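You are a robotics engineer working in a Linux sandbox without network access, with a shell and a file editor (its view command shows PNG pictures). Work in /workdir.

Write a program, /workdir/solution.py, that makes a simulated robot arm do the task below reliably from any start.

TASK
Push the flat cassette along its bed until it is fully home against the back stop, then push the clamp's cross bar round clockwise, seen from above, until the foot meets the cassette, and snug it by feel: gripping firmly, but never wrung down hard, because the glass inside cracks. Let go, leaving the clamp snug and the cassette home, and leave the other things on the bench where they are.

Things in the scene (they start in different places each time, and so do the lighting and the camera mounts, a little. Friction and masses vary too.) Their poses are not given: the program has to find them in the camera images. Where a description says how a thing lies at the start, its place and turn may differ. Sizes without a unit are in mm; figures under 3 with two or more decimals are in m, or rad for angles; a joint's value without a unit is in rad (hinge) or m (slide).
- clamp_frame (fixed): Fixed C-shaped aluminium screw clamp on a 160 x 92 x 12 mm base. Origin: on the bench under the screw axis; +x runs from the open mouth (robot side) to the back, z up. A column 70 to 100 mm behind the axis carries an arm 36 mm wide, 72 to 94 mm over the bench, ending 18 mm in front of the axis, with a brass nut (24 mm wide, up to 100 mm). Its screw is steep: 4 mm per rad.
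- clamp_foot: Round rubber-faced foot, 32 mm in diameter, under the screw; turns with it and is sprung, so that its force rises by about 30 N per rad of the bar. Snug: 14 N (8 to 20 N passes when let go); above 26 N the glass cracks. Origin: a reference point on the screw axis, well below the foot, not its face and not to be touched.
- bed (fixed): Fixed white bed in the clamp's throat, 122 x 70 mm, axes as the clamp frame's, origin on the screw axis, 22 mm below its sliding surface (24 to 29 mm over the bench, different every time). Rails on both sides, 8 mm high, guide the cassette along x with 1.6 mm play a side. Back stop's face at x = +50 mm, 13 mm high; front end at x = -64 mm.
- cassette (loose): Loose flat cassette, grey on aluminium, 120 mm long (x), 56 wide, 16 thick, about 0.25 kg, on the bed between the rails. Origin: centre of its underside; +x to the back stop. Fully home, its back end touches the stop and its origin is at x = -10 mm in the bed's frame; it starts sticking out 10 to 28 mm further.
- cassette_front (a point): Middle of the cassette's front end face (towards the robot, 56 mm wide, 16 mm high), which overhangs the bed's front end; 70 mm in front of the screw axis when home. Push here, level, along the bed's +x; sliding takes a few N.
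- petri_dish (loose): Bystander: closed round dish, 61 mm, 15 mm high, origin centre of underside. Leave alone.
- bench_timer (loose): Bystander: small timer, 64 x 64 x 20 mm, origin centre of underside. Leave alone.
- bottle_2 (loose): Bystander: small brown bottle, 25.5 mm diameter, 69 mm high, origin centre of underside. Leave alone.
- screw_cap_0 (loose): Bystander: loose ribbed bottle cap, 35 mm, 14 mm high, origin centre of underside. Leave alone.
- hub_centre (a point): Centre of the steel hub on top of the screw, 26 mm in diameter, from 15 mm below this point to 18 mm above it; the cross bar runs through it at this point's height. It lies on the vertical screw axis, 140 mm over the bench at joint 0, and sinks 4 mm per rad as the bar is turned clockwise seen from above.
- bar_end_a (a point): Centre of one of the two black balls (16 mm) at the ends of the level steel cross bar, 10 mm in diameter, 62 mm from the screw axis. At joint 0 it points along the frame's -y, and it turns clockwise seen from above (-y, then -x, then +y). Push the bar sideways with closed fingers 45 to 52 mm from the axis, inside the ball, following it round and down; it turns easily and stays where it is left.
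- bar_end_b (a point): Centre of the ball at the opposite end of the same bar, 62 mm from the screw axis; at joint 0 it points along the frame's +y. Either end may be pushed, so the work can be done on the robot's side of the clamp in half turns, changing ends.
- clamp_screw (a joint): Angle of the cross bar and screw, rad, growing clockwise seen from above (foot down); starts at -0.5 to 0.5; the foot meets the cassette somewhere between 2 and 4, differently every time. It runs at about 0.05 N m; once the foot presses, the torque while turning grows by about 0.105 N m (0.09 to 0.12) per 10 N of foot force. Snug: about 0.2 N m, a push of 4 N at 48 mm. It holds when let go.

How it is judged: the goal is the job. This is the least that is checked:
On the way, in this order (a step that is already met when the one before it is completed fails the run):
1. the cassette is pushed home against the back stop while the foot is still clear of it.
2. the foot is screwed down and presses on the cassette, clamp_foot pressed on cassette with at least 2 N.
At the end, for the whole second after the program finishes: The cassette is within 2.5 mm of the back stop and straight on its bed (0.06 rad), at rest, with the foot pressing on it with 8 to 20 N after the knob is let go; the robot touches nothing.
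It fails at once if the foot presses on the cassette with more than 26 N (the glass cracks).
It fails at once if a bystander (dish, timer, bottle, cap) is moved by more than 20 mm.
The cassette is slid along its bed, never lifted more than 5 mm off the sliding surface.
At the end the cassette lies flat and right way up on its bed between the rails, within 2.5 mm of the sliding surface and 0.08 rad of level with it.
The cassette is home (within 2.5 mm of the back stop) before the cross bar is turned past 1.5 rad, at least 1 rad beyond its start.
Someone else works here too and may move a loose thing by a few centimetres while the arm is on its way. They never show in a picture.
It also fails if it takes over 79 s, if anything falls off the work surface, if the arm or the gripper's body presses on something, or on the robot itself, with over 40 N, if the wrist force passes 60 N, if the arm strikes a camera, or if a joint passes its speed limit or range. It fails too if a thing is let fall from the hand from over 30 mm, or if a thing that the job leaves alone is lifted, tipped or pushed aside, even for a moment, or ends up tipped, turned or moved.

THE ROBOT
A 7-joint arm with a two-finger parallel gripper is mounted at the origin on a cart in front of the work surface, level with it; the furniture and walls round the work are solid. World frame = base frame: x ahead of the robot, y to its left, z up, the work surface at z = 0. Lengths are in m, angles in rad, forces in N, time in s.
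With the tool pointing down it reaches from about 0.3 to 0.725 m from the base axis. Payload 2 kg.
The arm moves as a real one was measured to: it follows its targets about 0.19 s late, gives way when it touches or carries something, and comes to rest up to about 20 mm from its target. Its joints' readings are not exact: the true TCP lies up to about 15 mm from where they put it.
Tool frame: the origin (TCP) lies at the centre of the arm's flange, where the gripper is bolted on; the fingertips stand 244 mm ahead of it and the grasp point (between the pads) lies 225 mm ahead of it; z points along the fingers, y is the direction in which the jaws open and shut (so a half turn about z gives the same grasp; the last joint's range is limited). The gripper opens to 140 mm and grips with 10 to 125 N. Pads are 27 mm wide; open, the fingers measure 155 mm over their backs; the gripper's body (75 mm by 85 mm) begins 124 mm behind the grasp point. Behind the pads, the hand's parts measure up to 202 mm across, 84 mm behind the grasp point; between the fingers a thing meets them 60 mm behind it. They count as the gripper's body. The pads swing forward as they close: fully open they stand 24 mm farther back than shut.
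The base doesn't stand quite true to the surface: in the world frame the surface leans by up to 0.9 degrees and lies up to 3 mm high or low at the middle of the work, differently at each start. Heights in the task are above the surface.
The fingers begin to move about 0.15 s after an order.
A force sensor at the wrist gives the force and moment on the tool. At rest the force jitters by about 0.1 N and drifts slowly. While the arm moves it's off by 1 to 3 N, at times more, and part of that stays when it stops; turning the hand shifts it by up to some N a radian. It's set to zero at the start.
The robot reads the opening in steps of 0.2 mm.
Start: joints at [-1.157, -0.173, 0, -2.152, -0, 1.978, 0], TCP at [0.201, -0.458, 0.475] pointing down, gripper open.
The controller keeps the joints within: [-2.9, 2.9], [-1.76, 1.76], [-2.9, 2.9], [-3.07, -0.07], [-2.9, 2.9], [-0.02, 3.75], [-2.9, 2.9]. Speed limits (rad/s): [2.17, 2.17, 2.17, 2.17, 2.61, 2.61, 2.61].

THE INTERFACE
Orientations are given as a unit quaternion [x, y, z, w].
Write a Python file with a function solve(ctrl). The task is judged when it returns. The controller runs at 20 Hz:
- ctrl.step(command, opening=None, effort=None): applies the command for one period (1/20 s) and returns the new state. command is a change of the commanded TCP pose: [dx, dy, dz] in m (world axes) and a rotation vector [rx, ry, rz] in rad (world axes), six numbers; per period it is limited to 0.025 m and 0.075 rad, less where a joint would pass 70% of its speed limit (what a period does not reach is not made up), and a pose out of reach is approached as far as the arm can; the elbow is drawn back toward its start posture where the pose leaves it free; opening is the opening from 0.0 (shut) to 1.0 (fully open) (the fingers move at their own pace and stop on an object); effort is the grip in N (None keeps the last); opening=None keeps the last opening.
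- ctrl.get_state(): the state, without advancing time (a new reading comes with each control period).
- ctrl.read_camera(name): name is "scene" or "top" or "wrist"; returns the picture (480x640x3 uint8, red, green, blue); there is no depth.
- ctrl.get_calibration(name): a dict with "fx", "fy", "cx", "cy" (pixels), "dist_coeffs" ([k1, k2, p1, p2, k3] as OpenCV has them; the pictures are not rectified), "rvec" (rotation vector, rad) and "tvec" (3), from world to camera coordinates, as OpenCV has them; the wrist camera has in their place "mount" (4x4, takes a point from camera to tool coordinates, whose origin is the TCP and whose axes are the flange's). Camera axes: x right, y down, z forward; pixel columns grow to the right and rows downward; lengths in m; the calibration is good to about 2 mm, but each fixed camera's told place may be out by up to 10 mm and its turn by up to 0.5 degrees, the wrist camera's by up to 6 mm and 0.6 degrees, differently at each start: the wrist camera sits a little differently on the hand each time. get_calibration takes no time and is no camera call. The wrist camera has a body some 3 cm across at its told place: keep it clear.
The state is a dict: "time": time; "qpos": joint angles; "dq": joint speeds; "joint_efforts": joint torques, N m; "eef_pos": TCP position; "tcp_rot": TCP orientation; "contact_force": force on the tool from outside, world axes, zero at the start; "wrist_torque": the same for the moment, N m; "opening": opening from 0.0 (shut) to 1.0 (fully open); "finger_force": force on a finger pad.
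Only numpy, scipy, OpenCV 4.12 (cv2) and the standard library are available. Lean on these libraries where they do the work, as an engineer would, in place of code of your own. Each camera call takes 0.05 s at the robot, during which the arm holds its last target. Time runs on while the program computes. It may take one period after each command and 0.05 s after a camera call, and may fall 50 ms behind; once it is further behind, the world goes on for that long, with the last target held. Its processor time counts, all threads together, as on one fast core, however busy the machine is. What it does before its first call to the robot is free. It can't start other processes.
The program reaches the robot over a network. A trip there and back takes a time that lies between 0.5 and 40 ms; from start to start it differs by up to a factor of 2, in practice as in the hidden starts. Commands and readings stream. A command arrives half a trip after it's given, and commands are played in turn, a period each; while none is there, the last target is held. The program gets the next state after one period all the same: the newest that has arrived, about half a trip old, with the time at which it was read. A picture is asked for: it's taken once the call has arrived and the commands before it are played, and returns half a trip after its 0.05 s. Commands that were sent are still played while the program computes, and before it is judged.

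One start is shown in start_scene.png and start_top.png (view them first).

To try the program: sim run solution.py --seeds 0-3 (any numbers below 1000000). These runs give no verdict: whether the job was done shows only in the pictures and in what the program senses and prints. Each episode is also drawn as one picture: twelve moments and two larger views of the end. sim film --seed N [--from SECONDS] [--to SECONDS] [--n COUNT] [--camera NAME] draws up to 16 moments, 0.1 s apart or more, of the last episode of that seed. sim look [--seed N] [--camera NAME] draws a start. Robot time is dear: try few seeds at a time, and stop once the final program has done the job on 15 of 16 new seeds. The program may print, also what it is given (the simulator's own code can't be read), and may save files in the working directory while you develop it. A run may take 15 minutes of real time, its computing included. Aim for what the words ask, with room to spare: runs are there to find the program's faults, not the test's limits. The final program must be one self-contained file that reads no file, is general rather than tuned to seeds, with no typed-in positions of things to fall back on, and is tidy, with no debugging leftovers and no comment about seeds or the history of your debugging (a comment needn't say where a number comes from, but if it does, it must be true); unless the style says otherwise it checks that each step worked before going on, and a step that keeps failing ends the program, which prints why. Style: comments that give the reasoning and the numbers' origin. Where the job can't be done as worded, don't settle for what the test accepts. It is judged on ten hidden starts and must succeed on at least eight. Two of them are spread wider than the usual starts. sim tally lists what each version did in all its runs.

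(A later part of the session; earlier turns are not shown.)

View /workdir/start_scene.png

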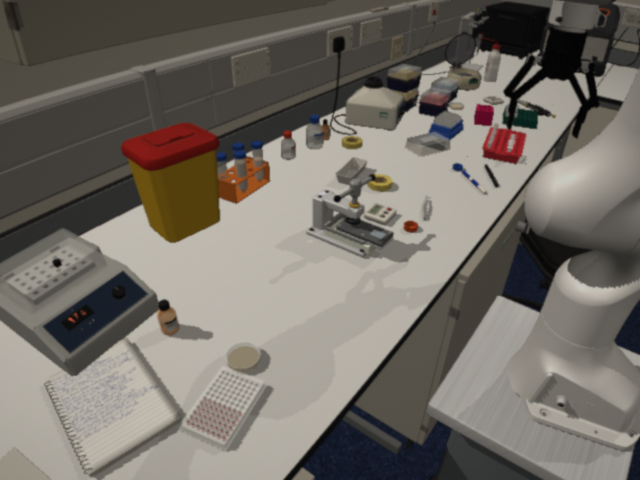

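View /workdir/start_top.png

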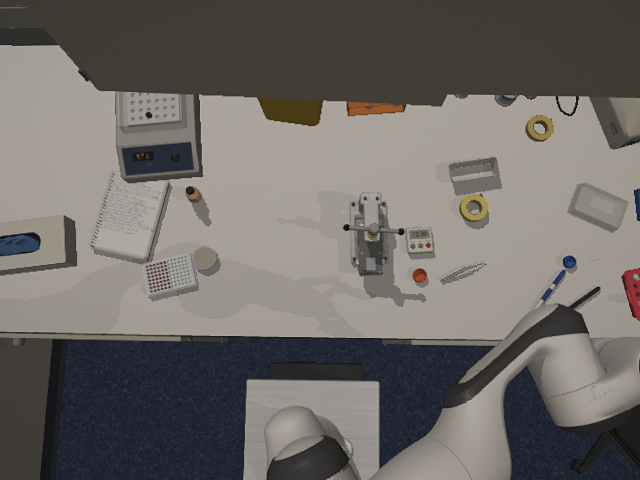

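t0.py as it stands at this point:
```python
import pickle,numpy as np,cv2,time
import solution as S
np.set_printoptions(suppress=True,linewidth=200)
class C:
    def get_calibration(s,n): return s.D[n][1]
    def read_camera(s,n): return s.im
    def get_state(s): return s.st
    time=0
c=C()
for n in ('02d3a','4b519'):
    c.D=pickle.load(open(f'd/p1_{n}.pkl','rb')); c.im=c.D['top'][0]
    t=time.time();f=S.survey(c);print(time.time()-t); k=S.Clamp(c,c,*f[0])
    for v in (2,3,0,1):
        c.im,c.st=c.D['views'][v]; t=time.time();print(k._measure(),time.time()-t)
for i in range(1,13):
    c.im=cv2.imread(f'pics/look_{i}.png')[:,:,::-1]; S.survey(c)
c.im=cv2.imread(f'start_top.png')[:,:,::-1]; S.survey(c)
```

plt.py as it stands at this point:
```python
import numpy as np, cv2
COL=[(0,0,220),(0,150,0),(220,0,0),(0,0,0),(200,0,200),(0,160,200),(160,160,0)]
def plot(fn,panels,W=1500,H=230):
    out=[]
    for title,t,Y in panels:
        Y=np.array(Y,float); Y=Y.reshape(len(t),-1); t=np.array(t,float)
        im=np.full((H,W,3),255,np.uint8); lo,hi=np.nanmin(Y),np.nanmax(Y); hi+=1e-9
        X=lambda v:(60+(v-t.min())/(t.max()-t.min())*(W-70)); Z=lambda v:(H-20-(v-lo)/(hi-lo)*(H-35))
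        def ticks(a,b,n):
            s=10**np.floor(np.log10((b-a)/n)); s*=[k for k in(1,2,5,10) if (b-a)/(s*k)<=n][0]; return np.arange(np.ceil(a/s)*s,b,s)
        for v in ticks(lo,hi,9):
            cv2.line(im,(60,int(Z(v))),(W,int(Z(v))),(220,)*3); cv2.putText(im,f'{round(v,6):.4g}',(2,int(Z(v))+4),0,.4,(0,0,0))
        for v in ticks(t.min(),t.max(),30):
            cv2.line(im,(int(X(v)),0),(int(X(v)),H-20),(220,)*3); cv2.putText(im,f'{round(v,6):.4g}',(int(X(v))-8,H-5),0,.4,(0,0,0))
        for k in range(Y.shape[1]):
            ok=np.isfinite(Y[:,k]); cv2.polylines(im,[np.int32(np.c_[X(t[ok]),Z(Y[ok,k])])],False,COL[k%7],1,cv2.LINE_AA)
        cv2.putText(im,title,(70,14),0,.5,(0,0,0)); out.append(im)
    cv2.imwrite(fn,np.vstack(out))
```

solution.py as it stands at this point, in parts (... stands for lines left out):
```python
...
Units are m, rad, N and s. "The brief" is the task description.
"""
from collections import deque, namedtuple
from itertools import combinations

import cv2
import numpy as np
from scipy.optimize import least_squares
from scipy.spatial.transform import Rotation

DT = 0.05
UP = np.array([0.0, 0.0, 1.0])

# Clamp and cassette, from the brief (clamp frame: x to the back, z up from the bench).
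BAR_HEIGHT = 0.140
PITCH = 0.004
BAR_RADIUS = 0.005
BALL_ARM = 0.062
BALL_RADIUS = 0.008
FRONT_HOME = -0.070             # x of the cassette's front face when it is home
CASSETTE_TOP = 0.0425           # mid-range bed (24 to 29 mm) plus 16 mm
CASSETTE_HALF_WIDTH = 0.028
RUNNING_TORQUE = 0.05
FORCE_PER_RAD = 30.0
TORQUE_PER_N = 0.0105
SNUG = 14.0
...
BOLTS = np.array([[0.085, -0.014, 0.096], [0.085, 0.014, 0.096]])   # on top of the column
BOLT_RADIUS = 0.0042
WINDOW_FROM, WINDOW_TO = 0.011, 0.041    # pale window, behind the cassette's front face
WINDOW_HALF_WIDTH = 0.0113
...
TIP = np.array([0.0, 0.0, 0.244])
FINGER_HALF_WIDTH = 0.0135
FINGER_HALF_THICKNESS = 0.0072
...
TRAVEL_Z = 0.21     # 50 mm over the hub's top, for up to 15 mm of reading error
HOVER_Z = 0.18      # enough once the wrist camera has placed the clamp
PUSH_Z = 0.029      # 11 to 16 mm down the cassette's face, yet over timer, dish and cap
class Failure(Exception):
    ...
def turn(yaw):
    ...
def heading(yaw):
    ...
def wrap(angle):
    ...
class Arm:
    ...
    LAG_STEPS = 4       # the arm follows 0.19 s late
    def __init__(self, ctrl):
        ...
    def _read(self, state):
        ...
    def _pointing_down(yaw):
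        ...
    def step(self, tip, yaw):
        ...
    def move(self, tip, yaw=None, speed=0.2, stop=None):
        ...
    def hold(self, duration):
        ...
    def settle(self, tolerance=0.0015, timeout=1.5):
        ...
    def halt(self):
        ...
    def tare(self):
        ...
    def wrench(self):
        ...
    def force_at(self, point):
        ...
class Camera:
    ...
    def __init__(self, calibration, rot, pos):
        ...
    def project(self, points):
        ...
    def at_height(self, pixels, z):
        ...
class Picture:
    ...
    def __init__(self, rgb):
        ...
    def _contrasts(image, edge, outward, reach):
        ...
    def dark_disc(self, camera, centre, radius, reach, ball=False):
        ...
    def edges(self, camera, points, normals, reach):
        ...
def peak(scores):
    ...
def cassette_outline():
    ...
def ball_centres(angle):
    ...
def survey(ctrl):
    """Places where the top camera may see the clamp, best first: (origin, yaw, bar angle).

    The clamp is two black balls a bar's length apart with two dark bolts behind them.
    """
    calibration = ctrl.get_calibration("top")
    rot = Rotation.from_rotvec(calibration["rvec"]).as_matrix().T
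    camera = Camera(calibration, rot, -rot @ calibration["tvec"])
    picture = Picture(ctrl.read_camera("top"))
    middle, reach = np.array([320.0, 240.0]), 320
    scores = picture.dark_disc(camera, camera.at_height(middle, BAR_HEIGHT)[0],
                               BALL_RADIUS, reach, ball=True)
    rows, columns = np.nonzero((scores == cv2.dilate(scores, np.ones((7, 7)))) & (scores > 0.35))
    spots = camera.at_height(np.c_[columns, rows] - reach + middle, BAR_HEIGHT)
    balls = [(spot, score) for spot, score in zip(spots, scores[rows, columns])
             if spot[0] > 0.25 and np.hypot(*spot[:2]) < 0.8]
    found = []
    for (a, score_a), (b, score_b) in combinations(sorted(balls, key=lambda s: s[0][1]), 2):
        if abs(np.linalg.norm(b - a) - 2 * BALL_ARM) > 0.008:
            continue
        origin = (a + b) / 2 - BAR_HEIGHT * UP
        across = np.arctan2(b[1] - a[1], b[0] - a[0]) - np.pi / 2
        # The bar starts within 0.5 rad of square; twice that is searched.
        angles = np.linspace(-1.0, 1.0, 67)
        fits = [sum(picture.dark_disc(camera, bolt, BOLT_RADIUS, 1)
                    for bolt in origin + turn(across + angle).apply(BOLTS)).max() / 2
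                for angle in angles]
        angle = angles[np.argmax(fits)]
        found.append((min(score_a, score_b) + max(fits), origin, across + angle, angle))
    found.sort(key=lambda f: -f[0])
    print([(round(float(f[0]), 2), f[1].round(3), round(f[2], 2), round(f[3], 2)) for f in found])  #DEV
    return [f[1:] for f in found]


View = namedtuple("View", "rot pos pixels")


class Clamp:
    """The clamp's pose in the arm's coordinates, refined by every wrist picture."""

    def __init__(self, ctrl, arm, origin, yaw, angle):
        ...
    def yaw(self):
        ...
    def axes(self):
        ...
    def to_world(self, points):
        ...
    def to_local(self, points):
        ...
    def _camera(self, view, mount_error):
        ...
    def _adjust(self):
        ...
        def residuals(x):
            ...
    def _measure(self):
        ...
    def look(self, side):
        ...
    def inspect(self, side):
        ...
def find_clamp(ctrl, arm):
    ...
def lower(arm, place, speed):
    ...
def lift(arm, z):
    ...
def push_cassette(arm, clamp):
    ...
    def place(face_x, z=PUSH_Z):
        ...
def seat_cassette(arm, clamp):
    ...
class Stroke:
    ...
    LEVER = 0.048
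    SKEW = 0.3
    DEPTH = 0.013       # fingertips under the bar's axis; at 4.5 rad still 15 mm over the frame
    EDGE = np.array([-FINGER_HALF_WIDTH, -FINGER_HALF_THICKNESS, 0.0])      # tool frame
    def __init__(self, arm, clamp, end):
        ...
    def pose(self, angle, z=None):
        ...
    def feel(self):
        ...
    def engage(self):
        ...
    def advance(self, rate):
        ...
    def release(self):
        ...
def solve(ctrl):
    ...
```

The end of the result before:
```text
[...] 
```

```bash
cd /workdir; python3 - <<'E'
s=open('solution.py').read()
a=s.index('    middle, reach = np.array([320.0'); b=s.index('View = namedtuple')
s=s[:a]+'''    # Seen from so far above, a ball or a bolt looks much the same all over the picture.
    middle, reach = np.array([320.0, 240.0]), 320
    ball_map = picture.dark_disc(camera, camera.at_height(middle, BAR_HEIGHT)[0],
                                 BALL_RADIUS, reach, ball=True)
    bolt_map = picture.dark_disc(camera, camera.at_height(middle, BOLTS[0, 2])[0],
                                 BOLT_RADIUS, reach)
    bolt_map = cv2.dilate(bolt_map, np.ones((3, 3)))
    rows, columns = np.nonzero((ball_map == cv2.dilate(ball_map, np.ones((7, 7))))
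                               & (ball_map > 0.45))
    spots = camera.at_height(np.c_[columns, rows] - reach + middle, BAR_HEIGHT)
    balls = [(spot, score) for spot, score in zip(spots, ball_map[rows, columns])
             if spot[0] > 0.25 and np.hypot(*spot[:2]) < 0.8]
    angles = np.linspace(-1.0, 1.0, 67)     # twice the bar's range at the start
    found = []
    for (a, score_a), (b, score_b) in combinations(sorted(balls, key=lambda s: s[0][1]), 2):
        if abs(np.linalg.norm(b - a) - 2 * BALL_ARM) > 0.008:
            continue
        origin = (a + b) / 2 - BAR_HEIGHT * UP
        yaws = np.arctan2(b[1] - a[1], b[0] - a[0]) - np.pi / 2 + angles
        fits = 0.0
        for bolt in BOLTS:
            pixels = camera.project(origin + turn(yaws[:, None]).apply(bolt)) - middle + reach
            fits = fits + map_coordinates(bolt_map, pixels.T[::-1], order=1) / len(BOLTS)
        k = np.argmax(fits)
        found.append((min(score_a, score_b) + fits[k], origin, yaws[k], angles[k]))
    found.sort(key=lambda f: -f[0])
    print([(round(float(f[0]), 2), f[1][:2].round(3).tolist(), round(float(f[2]), 2), round(float(f[3]), 2)) for f in found[:2]])  #DEV
    return [f[1:] for f in found]


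'''+s[b:]
s=s.replace('from scipy.optimize','from scipy.ndimage import map_coordinates\nfrom scipy.optimize')
open('solution.py','w').write(s)
E
python3 t0.py | grep -v -e marks -e pose; cat solution.py wrap.txt > dev.py; sim run dev.py --seeds 0-1
```

```text
[(1.89, [0.534, -0.034], -0.23, -0.15), (1.39, [0.355, -0.571], -0.31, -0.45)]
0.16978216171264648
True 0.0670168399810791
True 0.08404421806335449
True 0.09271526336669922
True 0.09875226020812988
[(1.87, [0.547, 0.101], 0.26, 0.24), (1.44, [0.349, -0.557], -0.27, -0.42)]
0.175398588180542
True 0.06709098815917969
True 0.08803367614746094
True 0.08991813659667969
True 0.10530757904052734
[(1.87, [0.496, -0.045], -0.24, -0.15), (1.3, [0.316, -0.646], 0.6, 0.15)]
[(1.87, [0.547, 0.101], 0.26, 0.24), (1.43, [0.349, -0.557], -0.27, -0.42)]
[(1.82, [0.517, -0.012], -0.26, 0.03), (1.4, [0.369, 0.652], 0.88, 0.73)]
[(1.82, [0.553, 0.014], 0.03, -0.12), (1.33, [0.345, -0.638], 0.61, 0.15)]
[(1.8, [0.516, 0.055], -0.26, 0.39), (1.41, [0.324, -0.627], 0.6, 0.12)]
[(1.44, [0.514, 0.139], -0.15, 0.12), (1.42, [0.522, 0.255], 0.41, 0.27)]
[(1.57, [0.523, -0.019], -0.13, -0.48), (1.2, [0.323, -0.55], -0.31, -0.42)]
[(1.9, [0.485, 0.202], -0.15, -0.18), (1.49, [0.343, -0.543], -0.27, -0.42)]
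[(1.64, [0.47, 0.106], 0.27, -0.24), (1.4, [0.359, -0.571], -0.06, 1.0)]
[(1.62, [0.47, -0.138], 0.11, 0.03), (1.38, [0.279, -0.628], 0.53, 0.15)]
[(1.71, [0.486, -0.122], -0.21, 0.3), (1.28, [0.348, -0.601], 0.62, 0.15)]
[(1.71, [0.47, -0.088], -0.33, -0.12), (1.2, [0.374, 0.64], 0.47, 0.36)]
[(1.82, [0.455, -0.124], -0.03, 0.06), (1.25, [0.308, -0.626], 0.59, 0.15)]
seed 0: ran (51.12 s, 0.19 s of it while the program computed)
  peaks (forces smoothed over 0.04 s; joint_speed as a share of its limit): {'wrist_N': 9.19, 'joint_speed': 0.49}
  printed:
    [(1.89, [0.534, -0.034], -0.23, -0.15), (1.39, [0.355, -0.571], -0.31, -0.45)]
      marks [0.8  0.79 0.97 0.98] [ 2. 16.] [ 0.7  2.9  3.1 -0.5  2.8  0.5  3.3  0.4]
      t=3.4 pose [ 533.1  -48.1   11.2   -0.2    2.  -242.2] mount [-0.   0.   0.   0.2  0.7  0.2] misfit 0.18 angle -0.148 cas 0.91 gap 17.9 side -1.3
      marks [0.75 0.79 0.96 0.96] [ 0. 12.] [2.7 2.8 2.3 0.5 0.7 0.5 1.  0.2]
      t=7.5 pose [ 534.5  -42.7   12.    -1.    -6.6 -239.4] mount [-4.4  2.8  0.   4.3  7.3  1.6] misfit 0.64 angle -0.145 cas 0.99 gap 17.3 side -0.1
      push 9.5 at [-69.6   0.   29.3] t=15.9
      marks [0.79 0.78 0.97 0.98] [-2. -4.] [2.  1.3 2.  2.  1.8 1.6 1.6 1.9]
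      t=20.1 pose [ 534.6  -42.3   10.8   -1.7   -6.5 -239. ] mount [-5.3  3.1  0.8 -0.2  8.1  2.1] misfit 1.59 angle -0.145 cas 0.92 gap -1.2 side 0.5
    angle 1.7999544865473018 31.6667
      marks [0.76 0.82 0.95 0.94] [-2.  0.] [ 0.8  4.3  2.8 -3.9  1.4  0.6  1.7  0.5]
      t=35.8 pose [ 534.7  -42.3   11.2   -1.9   -6.8 -238.1] mount [-5.2  3.3  0.7  0.4  9.   2.4] misfit 1.69 angle 1.857 cas 0.78 gap -1.1 side 0.8
    angle 3.416818455874772 47.35
      marks [0.75 0.76 0.98 0.98] [ 1. -1.] [ 5.6  2.2 -5.4 -2.  -0.3 -0.1 -0.4  0.3]
      t=49.6 pose [ 535.1  -41.6   10.5    3.5   -8.7 -240.2] mount [-5.8  3.2  1.1 -1.9  8.2  2.4] misfit 1.77 angle 3.499 cas 0.93 gap -1.6 side -0.4
    log 73f13
seed 1: stopped at 36.82 s: the arm or the gripper's body pressed on something with over 40 N (arm wrist2 on wall_cabinet_left_c18) (36.82 s, 0.07 s of it while the program computed)
  peaks (forces smoothed over 0.04 s; joint_speed as a share of its limit): {'wrist_N': 9.5, 'joint_speed': 0.5}
  printed:
    [(1.87, [0.547, 0.101], 0.26, 0.24), (1.44, [0.349, -0.557], -0.27, -0.42)]
      marks [0.74 0.64 0.89 0.88] [ 6. 33.] [-1.  -1.3  2.1  2.8 -1.6 -2.7 -1.2 -2. ]
      t=4.1 pose [558.8  75.8   4.5  -0.7   3.  246.6] mount [ 0.   0.  -0.   0.1  1.2  0.3] misfit 0.16 angle 0.246 cas 0.96 gap 20.5 side -2.0
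      marks [0.67 0.68 0.92 0.9 ] [-12.   8.] [2.2 2.6 2.7 2.8 2.9 2.  3.1 1.7]
      t=8.3 pose [561.6  81.2   6.6   0.2   2.  249. ] mount [-3.5 -2.5  0.   3.1  6.8  1.5] misfit 0.51 angle 0.249 cas 0.82 gap 20.9 side -1.3
      push 9.4 at [-69.   -0.1  29.2] t=17.5
      marks [0.73 0.65 0.88 0.86] [-2. -4.] [1.8 2.5 1.6 3.3 1.5 3.3 1.6 3.4]
      t=21.7 pose [561.5  81.4   6.8  -0.2   2.  248.3] mount [-3.4 -2.4 -0.4  3.1  7.3  1.5] misfit 1.00 angle 0.248 cas 0.93 gap -0.7 side -1.2
    angle 1.80461843779864 31.8333
      marks [0.67 0.66 0.89 0.88] [-0. -1.] [-1.   5.8  1.2 -5.5  0.2  0.4  0.1  0.4]
      t=36.0 pose [561.2  81.4   7.2   1.3   3.9 247.3] mount [-3.2 -2.4 -0.2  3.1  7.   1.9] misfit 1.12 angle 1.881 cas 0.64 gap 0.3 side -1.7
seed 0 drawn, picture: /workdir/pics/film_12_0.png
seed 1 drawn, picture: /workdir/pics/film_12_1.png
2 run
```

View /workdir/pics/film_12_1.png

```bash
cd /workdir; ls d; cat > a4.py <<'E'
import pickle,sys,numpy as np
from plt import plot
from scipy.spatial.transform import Rotation as Ro
L,pics=pickle.load(open(f'd/r_{sys.argv[1]}.pkl','rb'))
S=[l for l in L if 'angle' in l]; g=lambda k:np.array([l[k] for l in S]); t=g('time'); loc=g('loc'); w=g('w')
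a=g('angle'); r=np.hypot(loc[:,0],loc[:,1])
R=Ro.from_quat(g('tcp_rot')).as_matrix()
Fm=np.c_[-w[:,4],w[:,3]]/.231
plot('a.png',[('torque',t,g('torque')),('angle',t,np.c_[a,g('goal')]),('rate',t,np.clip(np.gradient(a,t),-.6,.8)),('r-48, depth',t,np.c_[r*1e3-48,140-4*a-loc[:,2]*1e3-13]),('F',t,np.c_[w[:,:3],Fm]),('tilt',t,R[:,:2,2]),('tq vs angle',a,g('torque'))],H=200)
E
python3 a4.py 73f13
```

View /workdir/a.png

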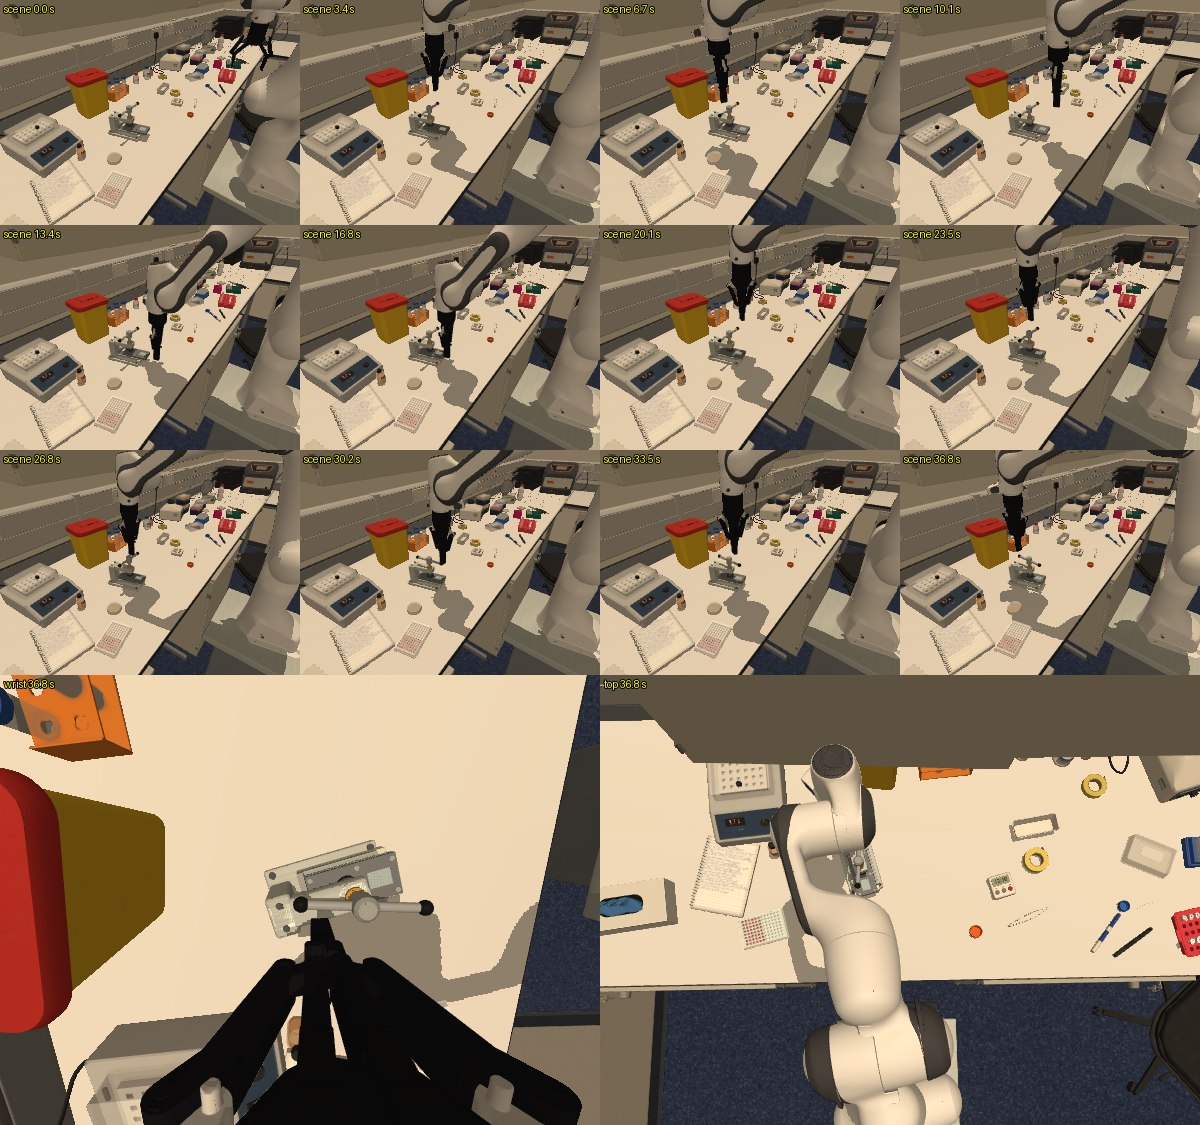

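```text
p1_02d3a.pkl
p1_4b519.pkl
r_73f13.pkl
s0_0.pkl
s0_1.pkl
```

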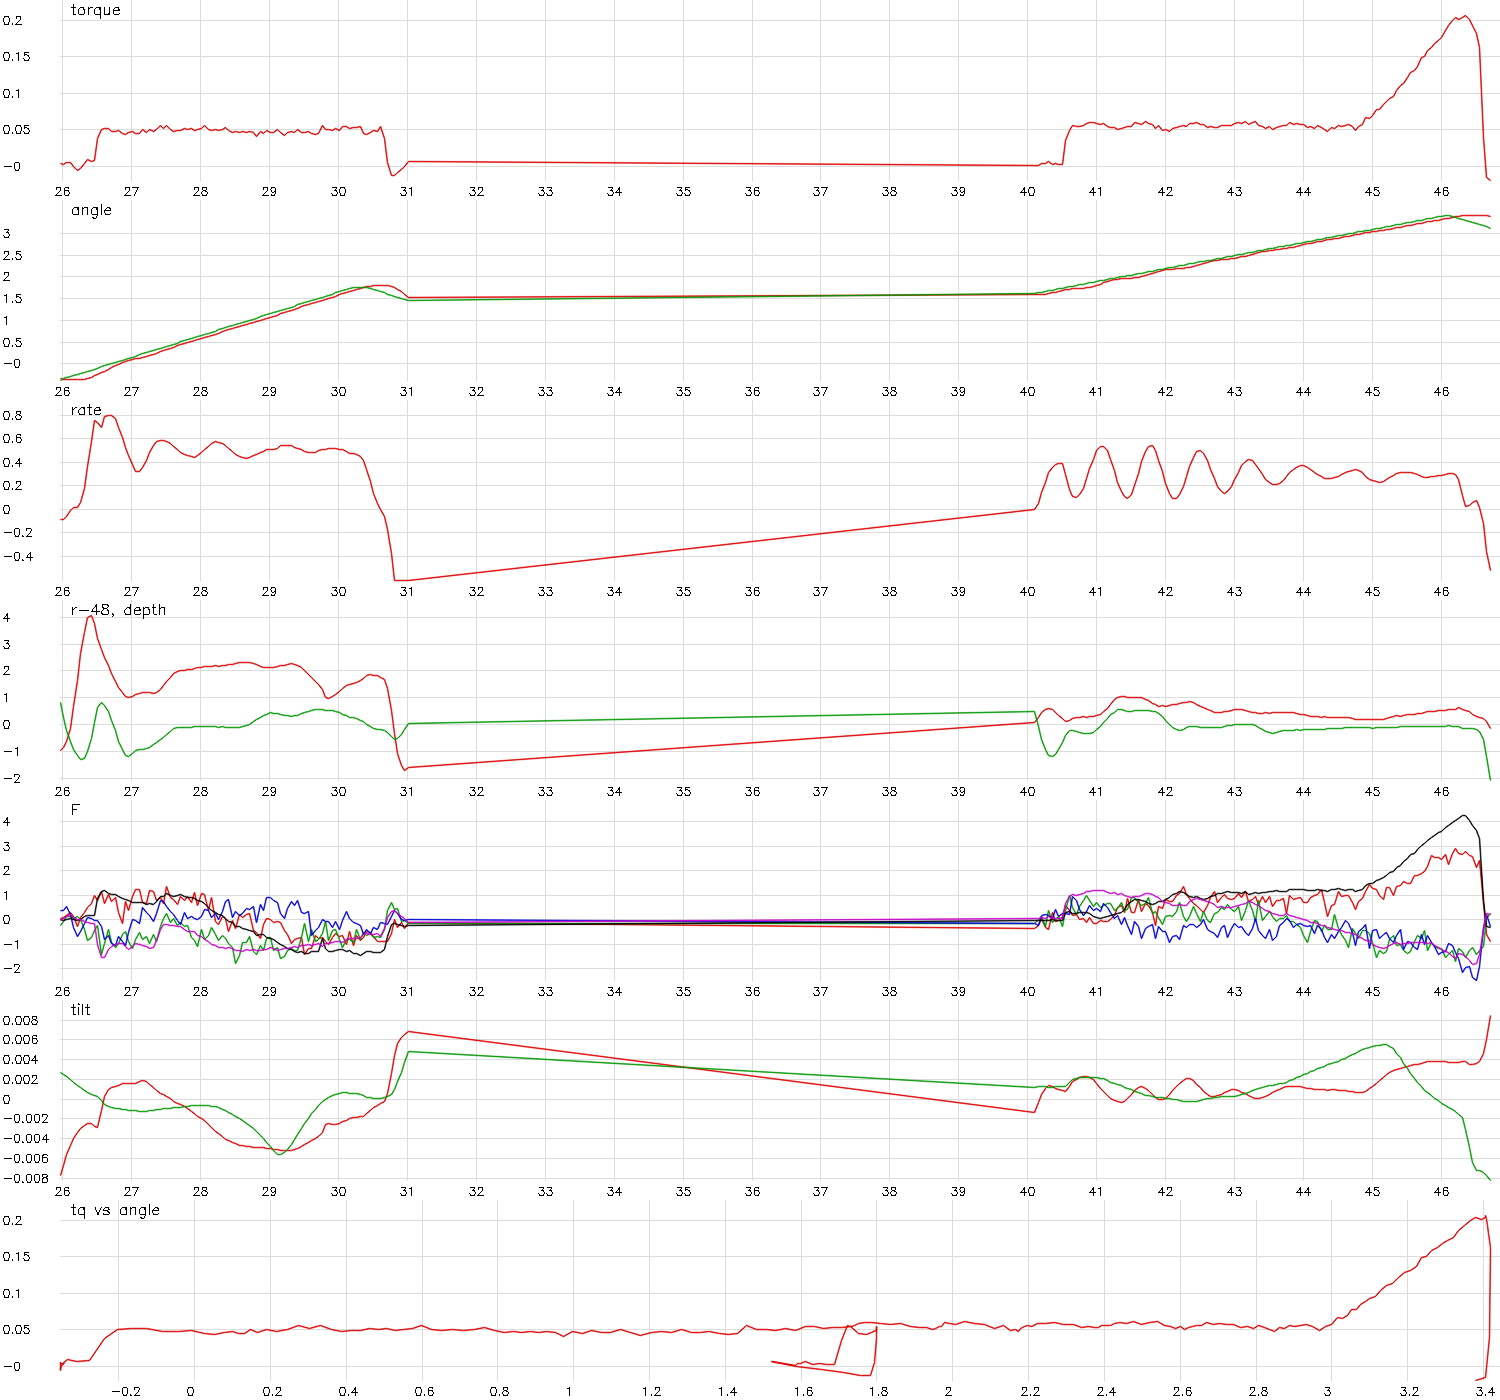

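```bash
cd /workdir; cat > a5.py <<'E'
import pickle,numpy as np,cv2
import solution as S
from scipy.spatial.transform import Rotation as Ro
np.set_printoptions(precision=3,suppress=True,linewidth=170)
L,pics=pickle.load(open('d/r_73f13.pkl','rb'))
for l in L:
    if 13.2<l['time']<17: print(round(l['time'],2),l['contact_force'],l['wrist_torque'],l['eef_pos']*1e3)
o=[]
for n in ('02d3a','4b519'):
    D=pickle.load(open(f'd/p1_{n}.pkl','rb'))
    o.append(np.hstack([D['scene'][0],D['top'][0]]))
    for c in('scene','top'):
        cal=D[c][1];R=Ro.from_rotvec(cal['rvec']).as_matrix().T;print(c,-R@cal['tvec'])
cv2.imwrite('m.png',(255*(np.vstack(o)[:,:,::-1]/255)**.6).astype(np.uint8))
E
python3 a5.py
cat > probe2.py <<'E'
import pickle,uuid
def solve(ctrl):
    D={c:(ctrl.read_camera(c),ctrl.get_calibration(c)) for c in ('top',)}
    n=uuid.uuid4().hex[:5];print(n);pickle.dump(D,open(f'd/top_{n}.pkl','wb'))
E
sim run probe2.py --seeds 2-31 | grep -v -e peaks -e printed | paste - - > tops.txt; cat > t1.py <<'E'
import pickle,numpy as np,re
import solution as S
class C:
    def get_calibration(s,n): return s.D[n][1]
    def read_camera(s,n): return s.D[n][0]
c=C()
for l in open('tops.txt'):
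    m=re.match(r'seed (\d+): ran.*\s(\w{5})$',l.strip())
    if m: c.D=pickle.load(open(f'd/top_{m[2]}.pkl','rb')); print(m[1],m[2],end=' '); S.survey(c)
E
python3 t1.py
```

View /workdir/m.png

```text
13.22 [-2.216 -0.656  0.063] [-0.047  0.059  0.021] [406.158 -12.229 283.872]
13.28 [-2.105 -0.501 -0.209] [-0.052  0.061  0.012] [406.166 -12.208 283.879]
13.32 [-2.342 -0.609 -0.184] [-0.05   0.074  0.017] [406.166 -12.166 283.88 ]
13.38 [-2.446 -0.28  -0.348] [-0.036  0.109  0.02 ] [406.311 -12.156 284.033]
13.43 [-2.799  0.025 -0.243] [-0.025  0.134  0.019] [406.804 -12.25  284.532]
13.47 [-3.241 -0.207 -0.267] [-0.034  0.128  0.025] [407.732 -12.487 285.474]
13.53 [-3.067  0.043 -0.197] [-0.019  0.131  0.022] [409.129 -12.875 286.794]
13.57 [-2.654 -0.691 -0.342] [-0.049  0.122  0.019] [411.016 -13.387 288.173]
13.62 [-2.766 -0.818 -0.288] [-0.065  0.105  0.012] [413.295 -13.968 289.342]
13.68 [-2.375 -0.447  0.351] [-0.056  0.091  0.023] [415.776 -14.587 290.044]
13.72 [-2.508 -0.436  0.109] [-0.049  0.062  0.017] [418.247 -15.173 290.107]
13.78 [-2.175 -0.535  0.576] [-0.052  0.053  0.019] [420.482 -15.698 289.42 ]
13.82 [-2.483 -0.532  0.164] [-0.048  0.051  0.014] [422.399 -16.145 288.123]
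13.88 [-2.611 -0.058  0.231] [-0.037  0.059  0.024] [423.98  -16.509 286.39 ]
13.93 [-2.697 -0.814  0.084] [-0.052  0.081  0.012] [425.316 -16.822 284.532]
13.97 [-3.343 -0.351  0.528] [-0.037  0.104  0.023] [426.576 -17.089 282.858]
14.03 [-2.942 -0.41  -0.572] [-0.043  0.112  0.015] [427.958 -17.329 281.632]
14.07 [-2.726 -0.183 -0.35 ] [-0.038  0.123  0.02 ] [429.67  -17.566 281.058]
14.12 [-2.756 -0.154 -0.505] [-0.038  0.09   0.018] [431.772 -17.829 281.166]
14.18 [-4.666  0.057 -0.741] [0.026 0.676 0.046] [434.184 -18.124 281.879]
14.22 [-3.228  0.111 -0.683] [0.051 0.433 0.032] [436.276 -18.404 282.59 ]
14.28 [-3.862 -0.396 -0.976] [0.007 0.456 0.014] [438.249 -18.691 283.347]
14.32 [-3.003 -0.098 -0.976] [0.044 0.407 0.03 ] [439.947 -18.99  284.019]
14.38 [-3.287 -0.42  -0.66 ] [0.029 0.393 0.027] [441.248 -19.298 284.503]
14.43 [-3.425 -0.427 -0.912] [0.019 0.399 0.028] [442.227 -19.61  284.737]
14.47 [-3.573 -0.34   0.029] [0.072 0.508 0.026] [442.954 -19.905 284.712]
14.53 [-4.569  0.243  1.681] [0.277 0.762 0.028] [443.357 -20.048 284.632]
14.57 [-4.386 -0.236  0.825] [0.094 0.719 0.033] [443.549 -20.014 284.667]
14.62 [-4.653 -0.268  1.131] [0.135 0.785 0.028] [443.613 -20.02  284.64 ]
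14.68 [-4.7   -0.066  0.779] [0.145 0.804 0.031] [443.656 -19.997 284.664]
14.72 [-5.211 -0.016  1.249] [0.181 0.928 0.033] [443.748 -19.987 284.674]
14.78 [-5.051 -0.026  0.933] [0.143 0.919 0.029] [443.921 -19.986 284.677]
14.82 [-4.555 -0.039  0.059] [0.091 0.661 0.032] [444.37  -20.109 284.708]
14.88 [-4.589 -0.321  0.428] [0.116 0.765 0.026] [445.145 -20.362 284.701]
14.93 [-4.77  -0.281  0.724] [0.13  0.872 0.03 ] [446.1   -20.67  284.691]
14.97 [-4.619  0.146  0.293] [0.106 0.724 0.033] [447.184 -21.    284.708]
15.03 [-5.062 -0.055  1.051] [0.135 0.873 0.038] [448.351 -21.347 284.684]
15.07 [-5.449  0.001  2.124] [0.153 1.023 0.034] [449.414 -21.616 284.683]
15.12 [-5.268  0.071  1.518] [0.119 0.875 0.03 ] [450.279 -21.821 284.697]
15.18 [-5.637  0.006  2.357] [0.141 1.066 0.041] [450.987 -21.931 284.695]
15.22 [-5.792 -0.044  2.59 ] [0.123 1.12  0.039] [451.405 -21.997 284.692]
15.28 [-5.075 -0.249  1.424] [0.106 0.917 0.029] [451.659 -22.005 284.709]
15.32 [-5.824 -0.113  2.372] [0.13  1.152 0.035] [451.861 -22.004 284.698]
15.38 [-5.29  -0.255  1.529] [0.115 0.959 0.036] [451.976 -22.01  284.71 ]
15.43 [-5.    -0.202  1.298] [0.118 0.892 0.029] [452.196 -22.053 284.725]
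15.47 [-5.654 -0.156  1.588] [0.144 1.035 0.039] [452.581 -22.114 284.71 ]
15.53 [-5.358 -0.252  0.889] [0.12  0.894 0.035] [453.098 -22.231 284.727]
15.57 [-5.094 -0.48   1.327] [0.118 0.89  0.032] [453.799 -22.398 284.726]
15.62 [-6.408  0.632  3.29 ] [0.357 1.518 0.032] [454.42  -22.514 284.66 ]
15.68 [-6.421  0.186  2.601] [0.23  1.565 0.036] [454.823 -22.54  284.707]
15.72 [-6.954  0.633  3.389] [0.379 1.678 0.038] [455.142 -22.599 284.711]
15.78 [-7.242  0.729  2.927] [0.346 1.747 0.04 ] [455.417 -22.633 284.726]
15.82 [-7.777  0.907  3.26 ] [0.432 1.888 0.039] [455.711 -22.68  284.739]
15.88 [-8.325  1.04   3.927] [0.475 2.055 0.042] [456.053 -22.746 284.76 ]
15.93 [-8.854  1.473  3.839] [0.554 2.234 0.045] [456.461 -22.806 284.779]
15.97 [-9.569  1.843  4.481] [0.616 2.435 0.044] [456.934 -22.881 284.806]
16.02 [-9.995  1.559  4.997] [0.681 2.647 0.041] [457.443 -22.966 284.816]
16.07 [-8.644  1.288  5.558] [0.54  2.318 0.042] [457.754 -22.991 284.776]
16.12 [-8.494  0.529  4.182] [0.212 2.141 0.041] [457.753 -22.927 284.768]
16.18 [-8.508  0.682  4.7  ] [0.311 2.08  0.039] [457.731 -22.941 284.752]
16.23 [-6.921  0.271  3.536] [0.148 1.592 0.036] [457.676 -22.914 284.694]
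16.27 [-4.766 -0.056  1.927] [0.056 0.821 0.027] [457.573 -22.874 284.584]
16.32 [-3.339 -0.345  0.779] [-0.034  0.299  0.027] [457.457 -22.825 284.451]
16.38 [-2.679 -0.671  0.264] [-0.052  0.066  0.019] [457.18  -22.699 284.098]
16.43 [-2.103 -0.655  0.146] [-0.061 -0.054  0.018] [456.504 -22.446 283.354]
16.48 [-1.532 -0.296 -0.07 ] [-0.055 -0.068  0.02 ] [455.098 -22.022 282.308]
16.52 [-2.061 -0.346 -0.242] [-0.069 -0.013  0.014] [453.019 -21.438 281.259]
16.57 [-2.457 -0.567 -0.878] [-0.067  0.021  0.014] [450.67  -20.762 280.679]
16.62 [-2.882 -0.256 -1.426] [-0.035  0.101  0.022] [448.498 -20.061 281.122]
16.68 [-2.972 -0.133 -1.217] [-0.039  0.11   0.022] [446.82  -19.439 283.024]
16.73 [-2.471  0.21  -1.798] [-0.032  0.03   0.019] [445.639 -18.961 286.605]
16.77 [-2.859 -0.344 -1.72 ] [-0.043  0.07   0.02 ] [444.742 -18.69  291.994]
16.82 [-1.641 -0.046 -0.704] [-0.054  0.006  0.013] [443.792 -18.606 299.182]
16.88 [-1.812 -0.73  -0.966] [-0.052  0.036  0.013] [442.482 -18.644 307.903]
16.93 [-1.869 -0.727 -1.608] [-0.051  0.066  0.01 ] [441.049 -18.766 318.063]
16.98 [-2.829 -0.488 -0.877] [-0.04   0.077  0.018] [439.615 -18.905 329.467]
scene [0.038 0.593 0.602]
top [0.239 0.    1.401]
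scene [0.063 0.618 0.598]
top [0.25  0.004 1.394]
2 d5ae1 [(1.87, [0.541, -0.014], -0.24, 0.06), (1.32, [0.36, -0.573], -0.26, -0.39)]
3 82995 [(1.85, [0.57, 0.011], 0.04, -0.12), (1.11, [0.557, 0.013], 0.25, 0.3)]
4 991bd [(1.84, [0.553, 0.046], -0.25, 0.42), (1.4, [0.351, -0.635], 0.59, 0.12)]
5 b9854 [(1.87, [0.544, 0.136], -0.14, 0.15), (1.51, [0.555, 0.255], 0.36, 0.24)]
6 faa48 [(1.7, [0.538, -0.028], -0.06, -0.45), (1.27, [0.356, -0.581], -0.27, -0.42)]
7 6c2ae [(1.9, [0.496, 0.178], -0.17, -0.21), (1.54, [0.358, -0.569], -0.27, -0.42)]
8 80ad9 [(1.91, [0.508, 0.093], 0.16, -0.27), (1.47, [0.351, -0.578], -0.28, -0.42)]
9 5e665 [(1.88, [0.515, -0.122], 0.15, -0.03), (1.49, [0.361, -0.571], -0.26, -0.39)]
10 b65eb [(1.79, [0.506, -0.146], -0.22, 0.3), (1.41, [0.353, -0.568], -0.25, -0.39)]
11 f6acd [(1.86, [0.5, -0.085], -0.29, -0.12), (1.27, [0.328, -0.582], -0.14, 0.97)]
12 2f10b [(1.91, [0.515, 0.063], -0.56, -0.88), (1.43, [0.357, -0.639], 0.65, 0.18)]
13 ceb9e [(1.77, [0.582, 0.136], -0.15, -0.21), (1.3, [0.363, -0.571], -0.25, -0.39)]
14 e6d70 [(1.9, [0.547, -0.123], 0.2, 0.21), (1.37, [0.344, -0.572], -0.17, 1.0)]
15 66f31 [(1.71, [0.515, 0.065], -0.28, 0.27), (1.26, [0.36, -0.636], 0.63, 0.15)]
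16 51d20 [(1.9, [0.513, -0.129], -0.08, -0.3), (1.48, [0.348, -0.584], -0.28, -0.42)]
17 f5d44 [(1.76, [0.495, -0.04], -0.08, -0.24), (1.25, [0.342, -0.563], -0.28, -0.42)]
18 416fa [(1.88, [0.5, 0.085], -0.27, -0.21), (1.18, [0.462, 0.099], -0.94, -0.21)]
19 1e139 [(1.67, [0.551, 0.147], -0.25, 0.42), (1.41, [0.367, -0.628], 0.62, 0.15)]
20 6c378 [(1.85, [0.505, -0.074], 0.01, 0.12), (0.9, [0.327, -0.675], -1.11, -0.82)]
21 7ad83 [(1.74, [0.541, -0.039], -0.27, -0.33), (1.47, [0.363, -0.569], -0.29, -0.42)]
22 9f399 [(1.9, [0.517, -0.163], 0.06, 0.09), (1.44, [0.352, -0.578], -0.28, -0.42)]
23 cc622 [(1.89, [0.553, -0.039], -0.24, -0.09), (1.13, [0.454, 0.596], 1.56, 0.48)]
24 06949 [(1.87, [0.551, -0.055], 0.0, 0.21), (1.44, [0.352, -0.625], 0.61, 0.15)]
25 7141b [(1.72, [0.476, -0.185], -0.09, 0.24), (1.05, [0.35, -0.574], -0.27, -0.42)]
26 a40dd [(1.77, [0.491, 0.053], -0.28, -0.06), (1.36, [0.34, -0.567], -0.27, -0.39)]
27 c12ba [(1.88, [0.57, -0.048], -0.05, -0.06), (1.14, [0.532, -0.057], 0.78, 0.15)]
28 f53e3 [(1.91, [0.482, 0.185], -0.28, -0.18), (1.19, [0.513, 0.189], 1.18, 0.79)]
29 507ce [(1.87, [0.537, 0.117], -0.15, 0.27), (1.51, [0.356, -0.571], -0.28, -0.45)]
30 5aa2c [(1.7, [0.557, -0.082], 0.06, -0.24), (1.03, [0.427, -0.248], -0.61, 0.94)]
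31 f04c6 [(1.86, [0.571, -0.114], -0.01, 0.09), (1.39, [0.337, -0.67], -0.78, -0.52)]
```

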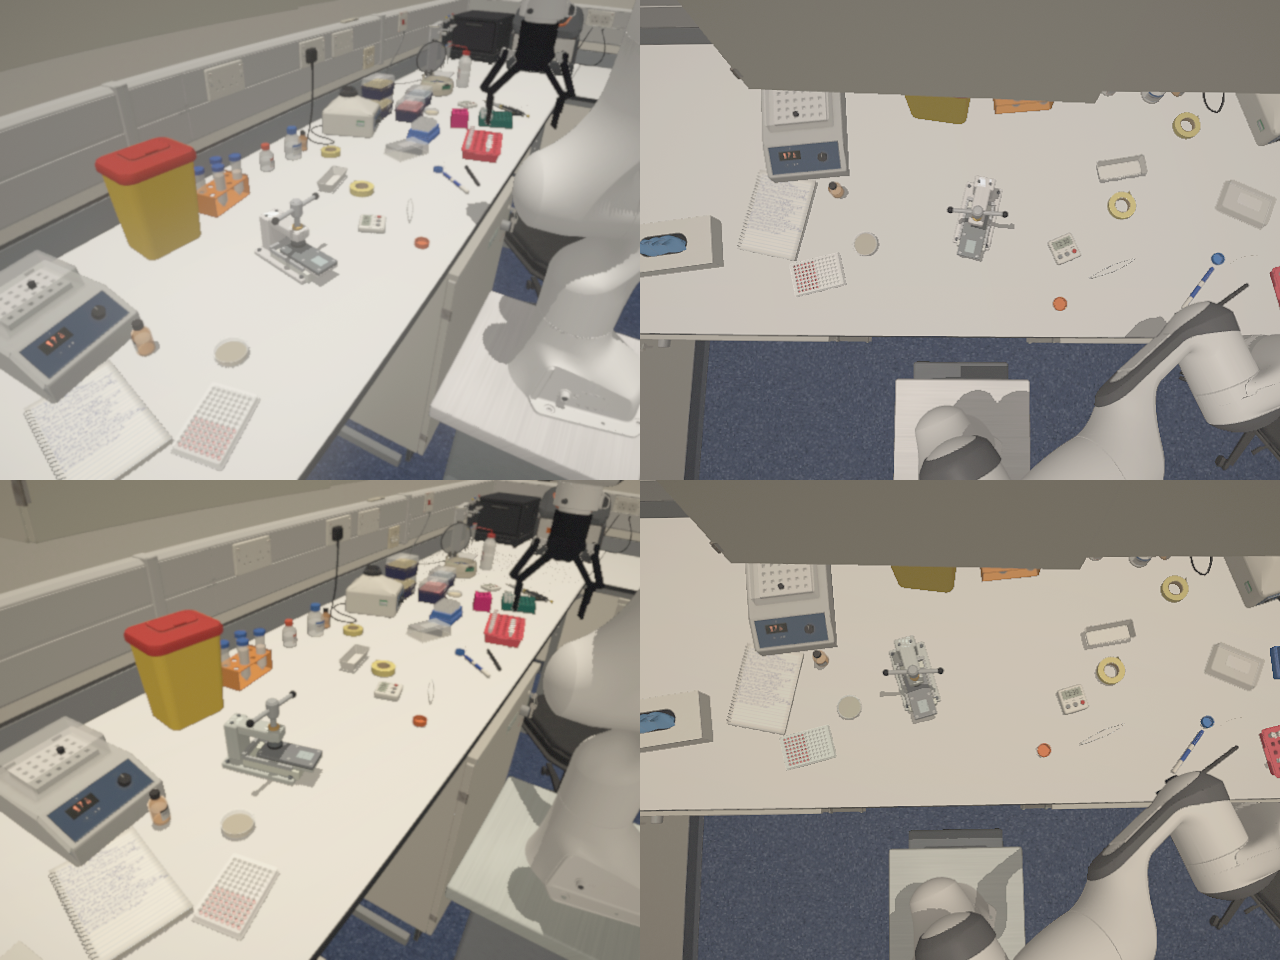

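```bash
cd /workdir; cat > a6.py <<'E'
import pickle,numpy as np,cv2
import solution as S
from scipy.spatial.transform import Rotation as Ro
np.set_printoptions(precision=3,suppress=True,linewidth=170)
D=pickle.load(open(f'd/p1_4b519.pkl','rb'))
def cam(cal):
    R=Ro.from_rotvec(cal['rvec']).as_matrix().T;return S.Camera(cal,R,-R@cal['tvec'])
t=cam(D['top'][1]);s=cam(D['scene'][1])
im=(255*(D['scene'][0][:,:,::-1]/255)**.6).astype(np.uint8); im=cv2.resize(im[:160,:400],None,fx=3,fy=3)
for z in (.35,.4,.45,.5):
    P=t.at_height([(91,83),(440,89)],z);print(z,P.ravel());uv=s.project(np.linspace(P[0],P[1],10))*3+1
    cv2.polylines(im,[np.int32(uv)],False,(0,0,255));cv2.putText(im,str(z),tuple(np.int32(uv[1]).tolist()),0,.5,(0,255,255))
o=[]
for n in ('2f10b','1e139','faa48'):
    I=pickle.load(open(f'd/top_{n}.pkl','rb'))['top'][0]; o.append(cv2.resize(I[140:300,220:420,::-1],(400,320),interpolation=cv2.INTER_CUBIC))
cv2.imwrite('m.png',np.vstack([im,np.hstack(o)]))
L,pics=pickle.load(open('d/r_73f13.pkl','rb'))
W=np.array([np.r_[l['contact_force'],l['wrist_torque']] for l in L if 12.5<l['time']<16.4])
print(np.linalg.lstsq(np.c_[W[:,4]+.013*W[:,2],np.ones(len(W))],W[:,0],rcond=None)[0]**-1)
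E
python3 a6.py
```

View /workdir/m.png

```text
0.35 [ 0.721  0.439  0.35   0.695 -0.242  0.35 ]
0.4 [ 0.698  0.419  0.4    0.673 -0.23   0.4  ]
0.45 [ 0.676  0.398  0.45   0.652 -0.218  0.45 ]
0.5 [ 0.653  0.377  0.5    0.631 -0.207  0.5  ]
[-0.348 -0.438]
```

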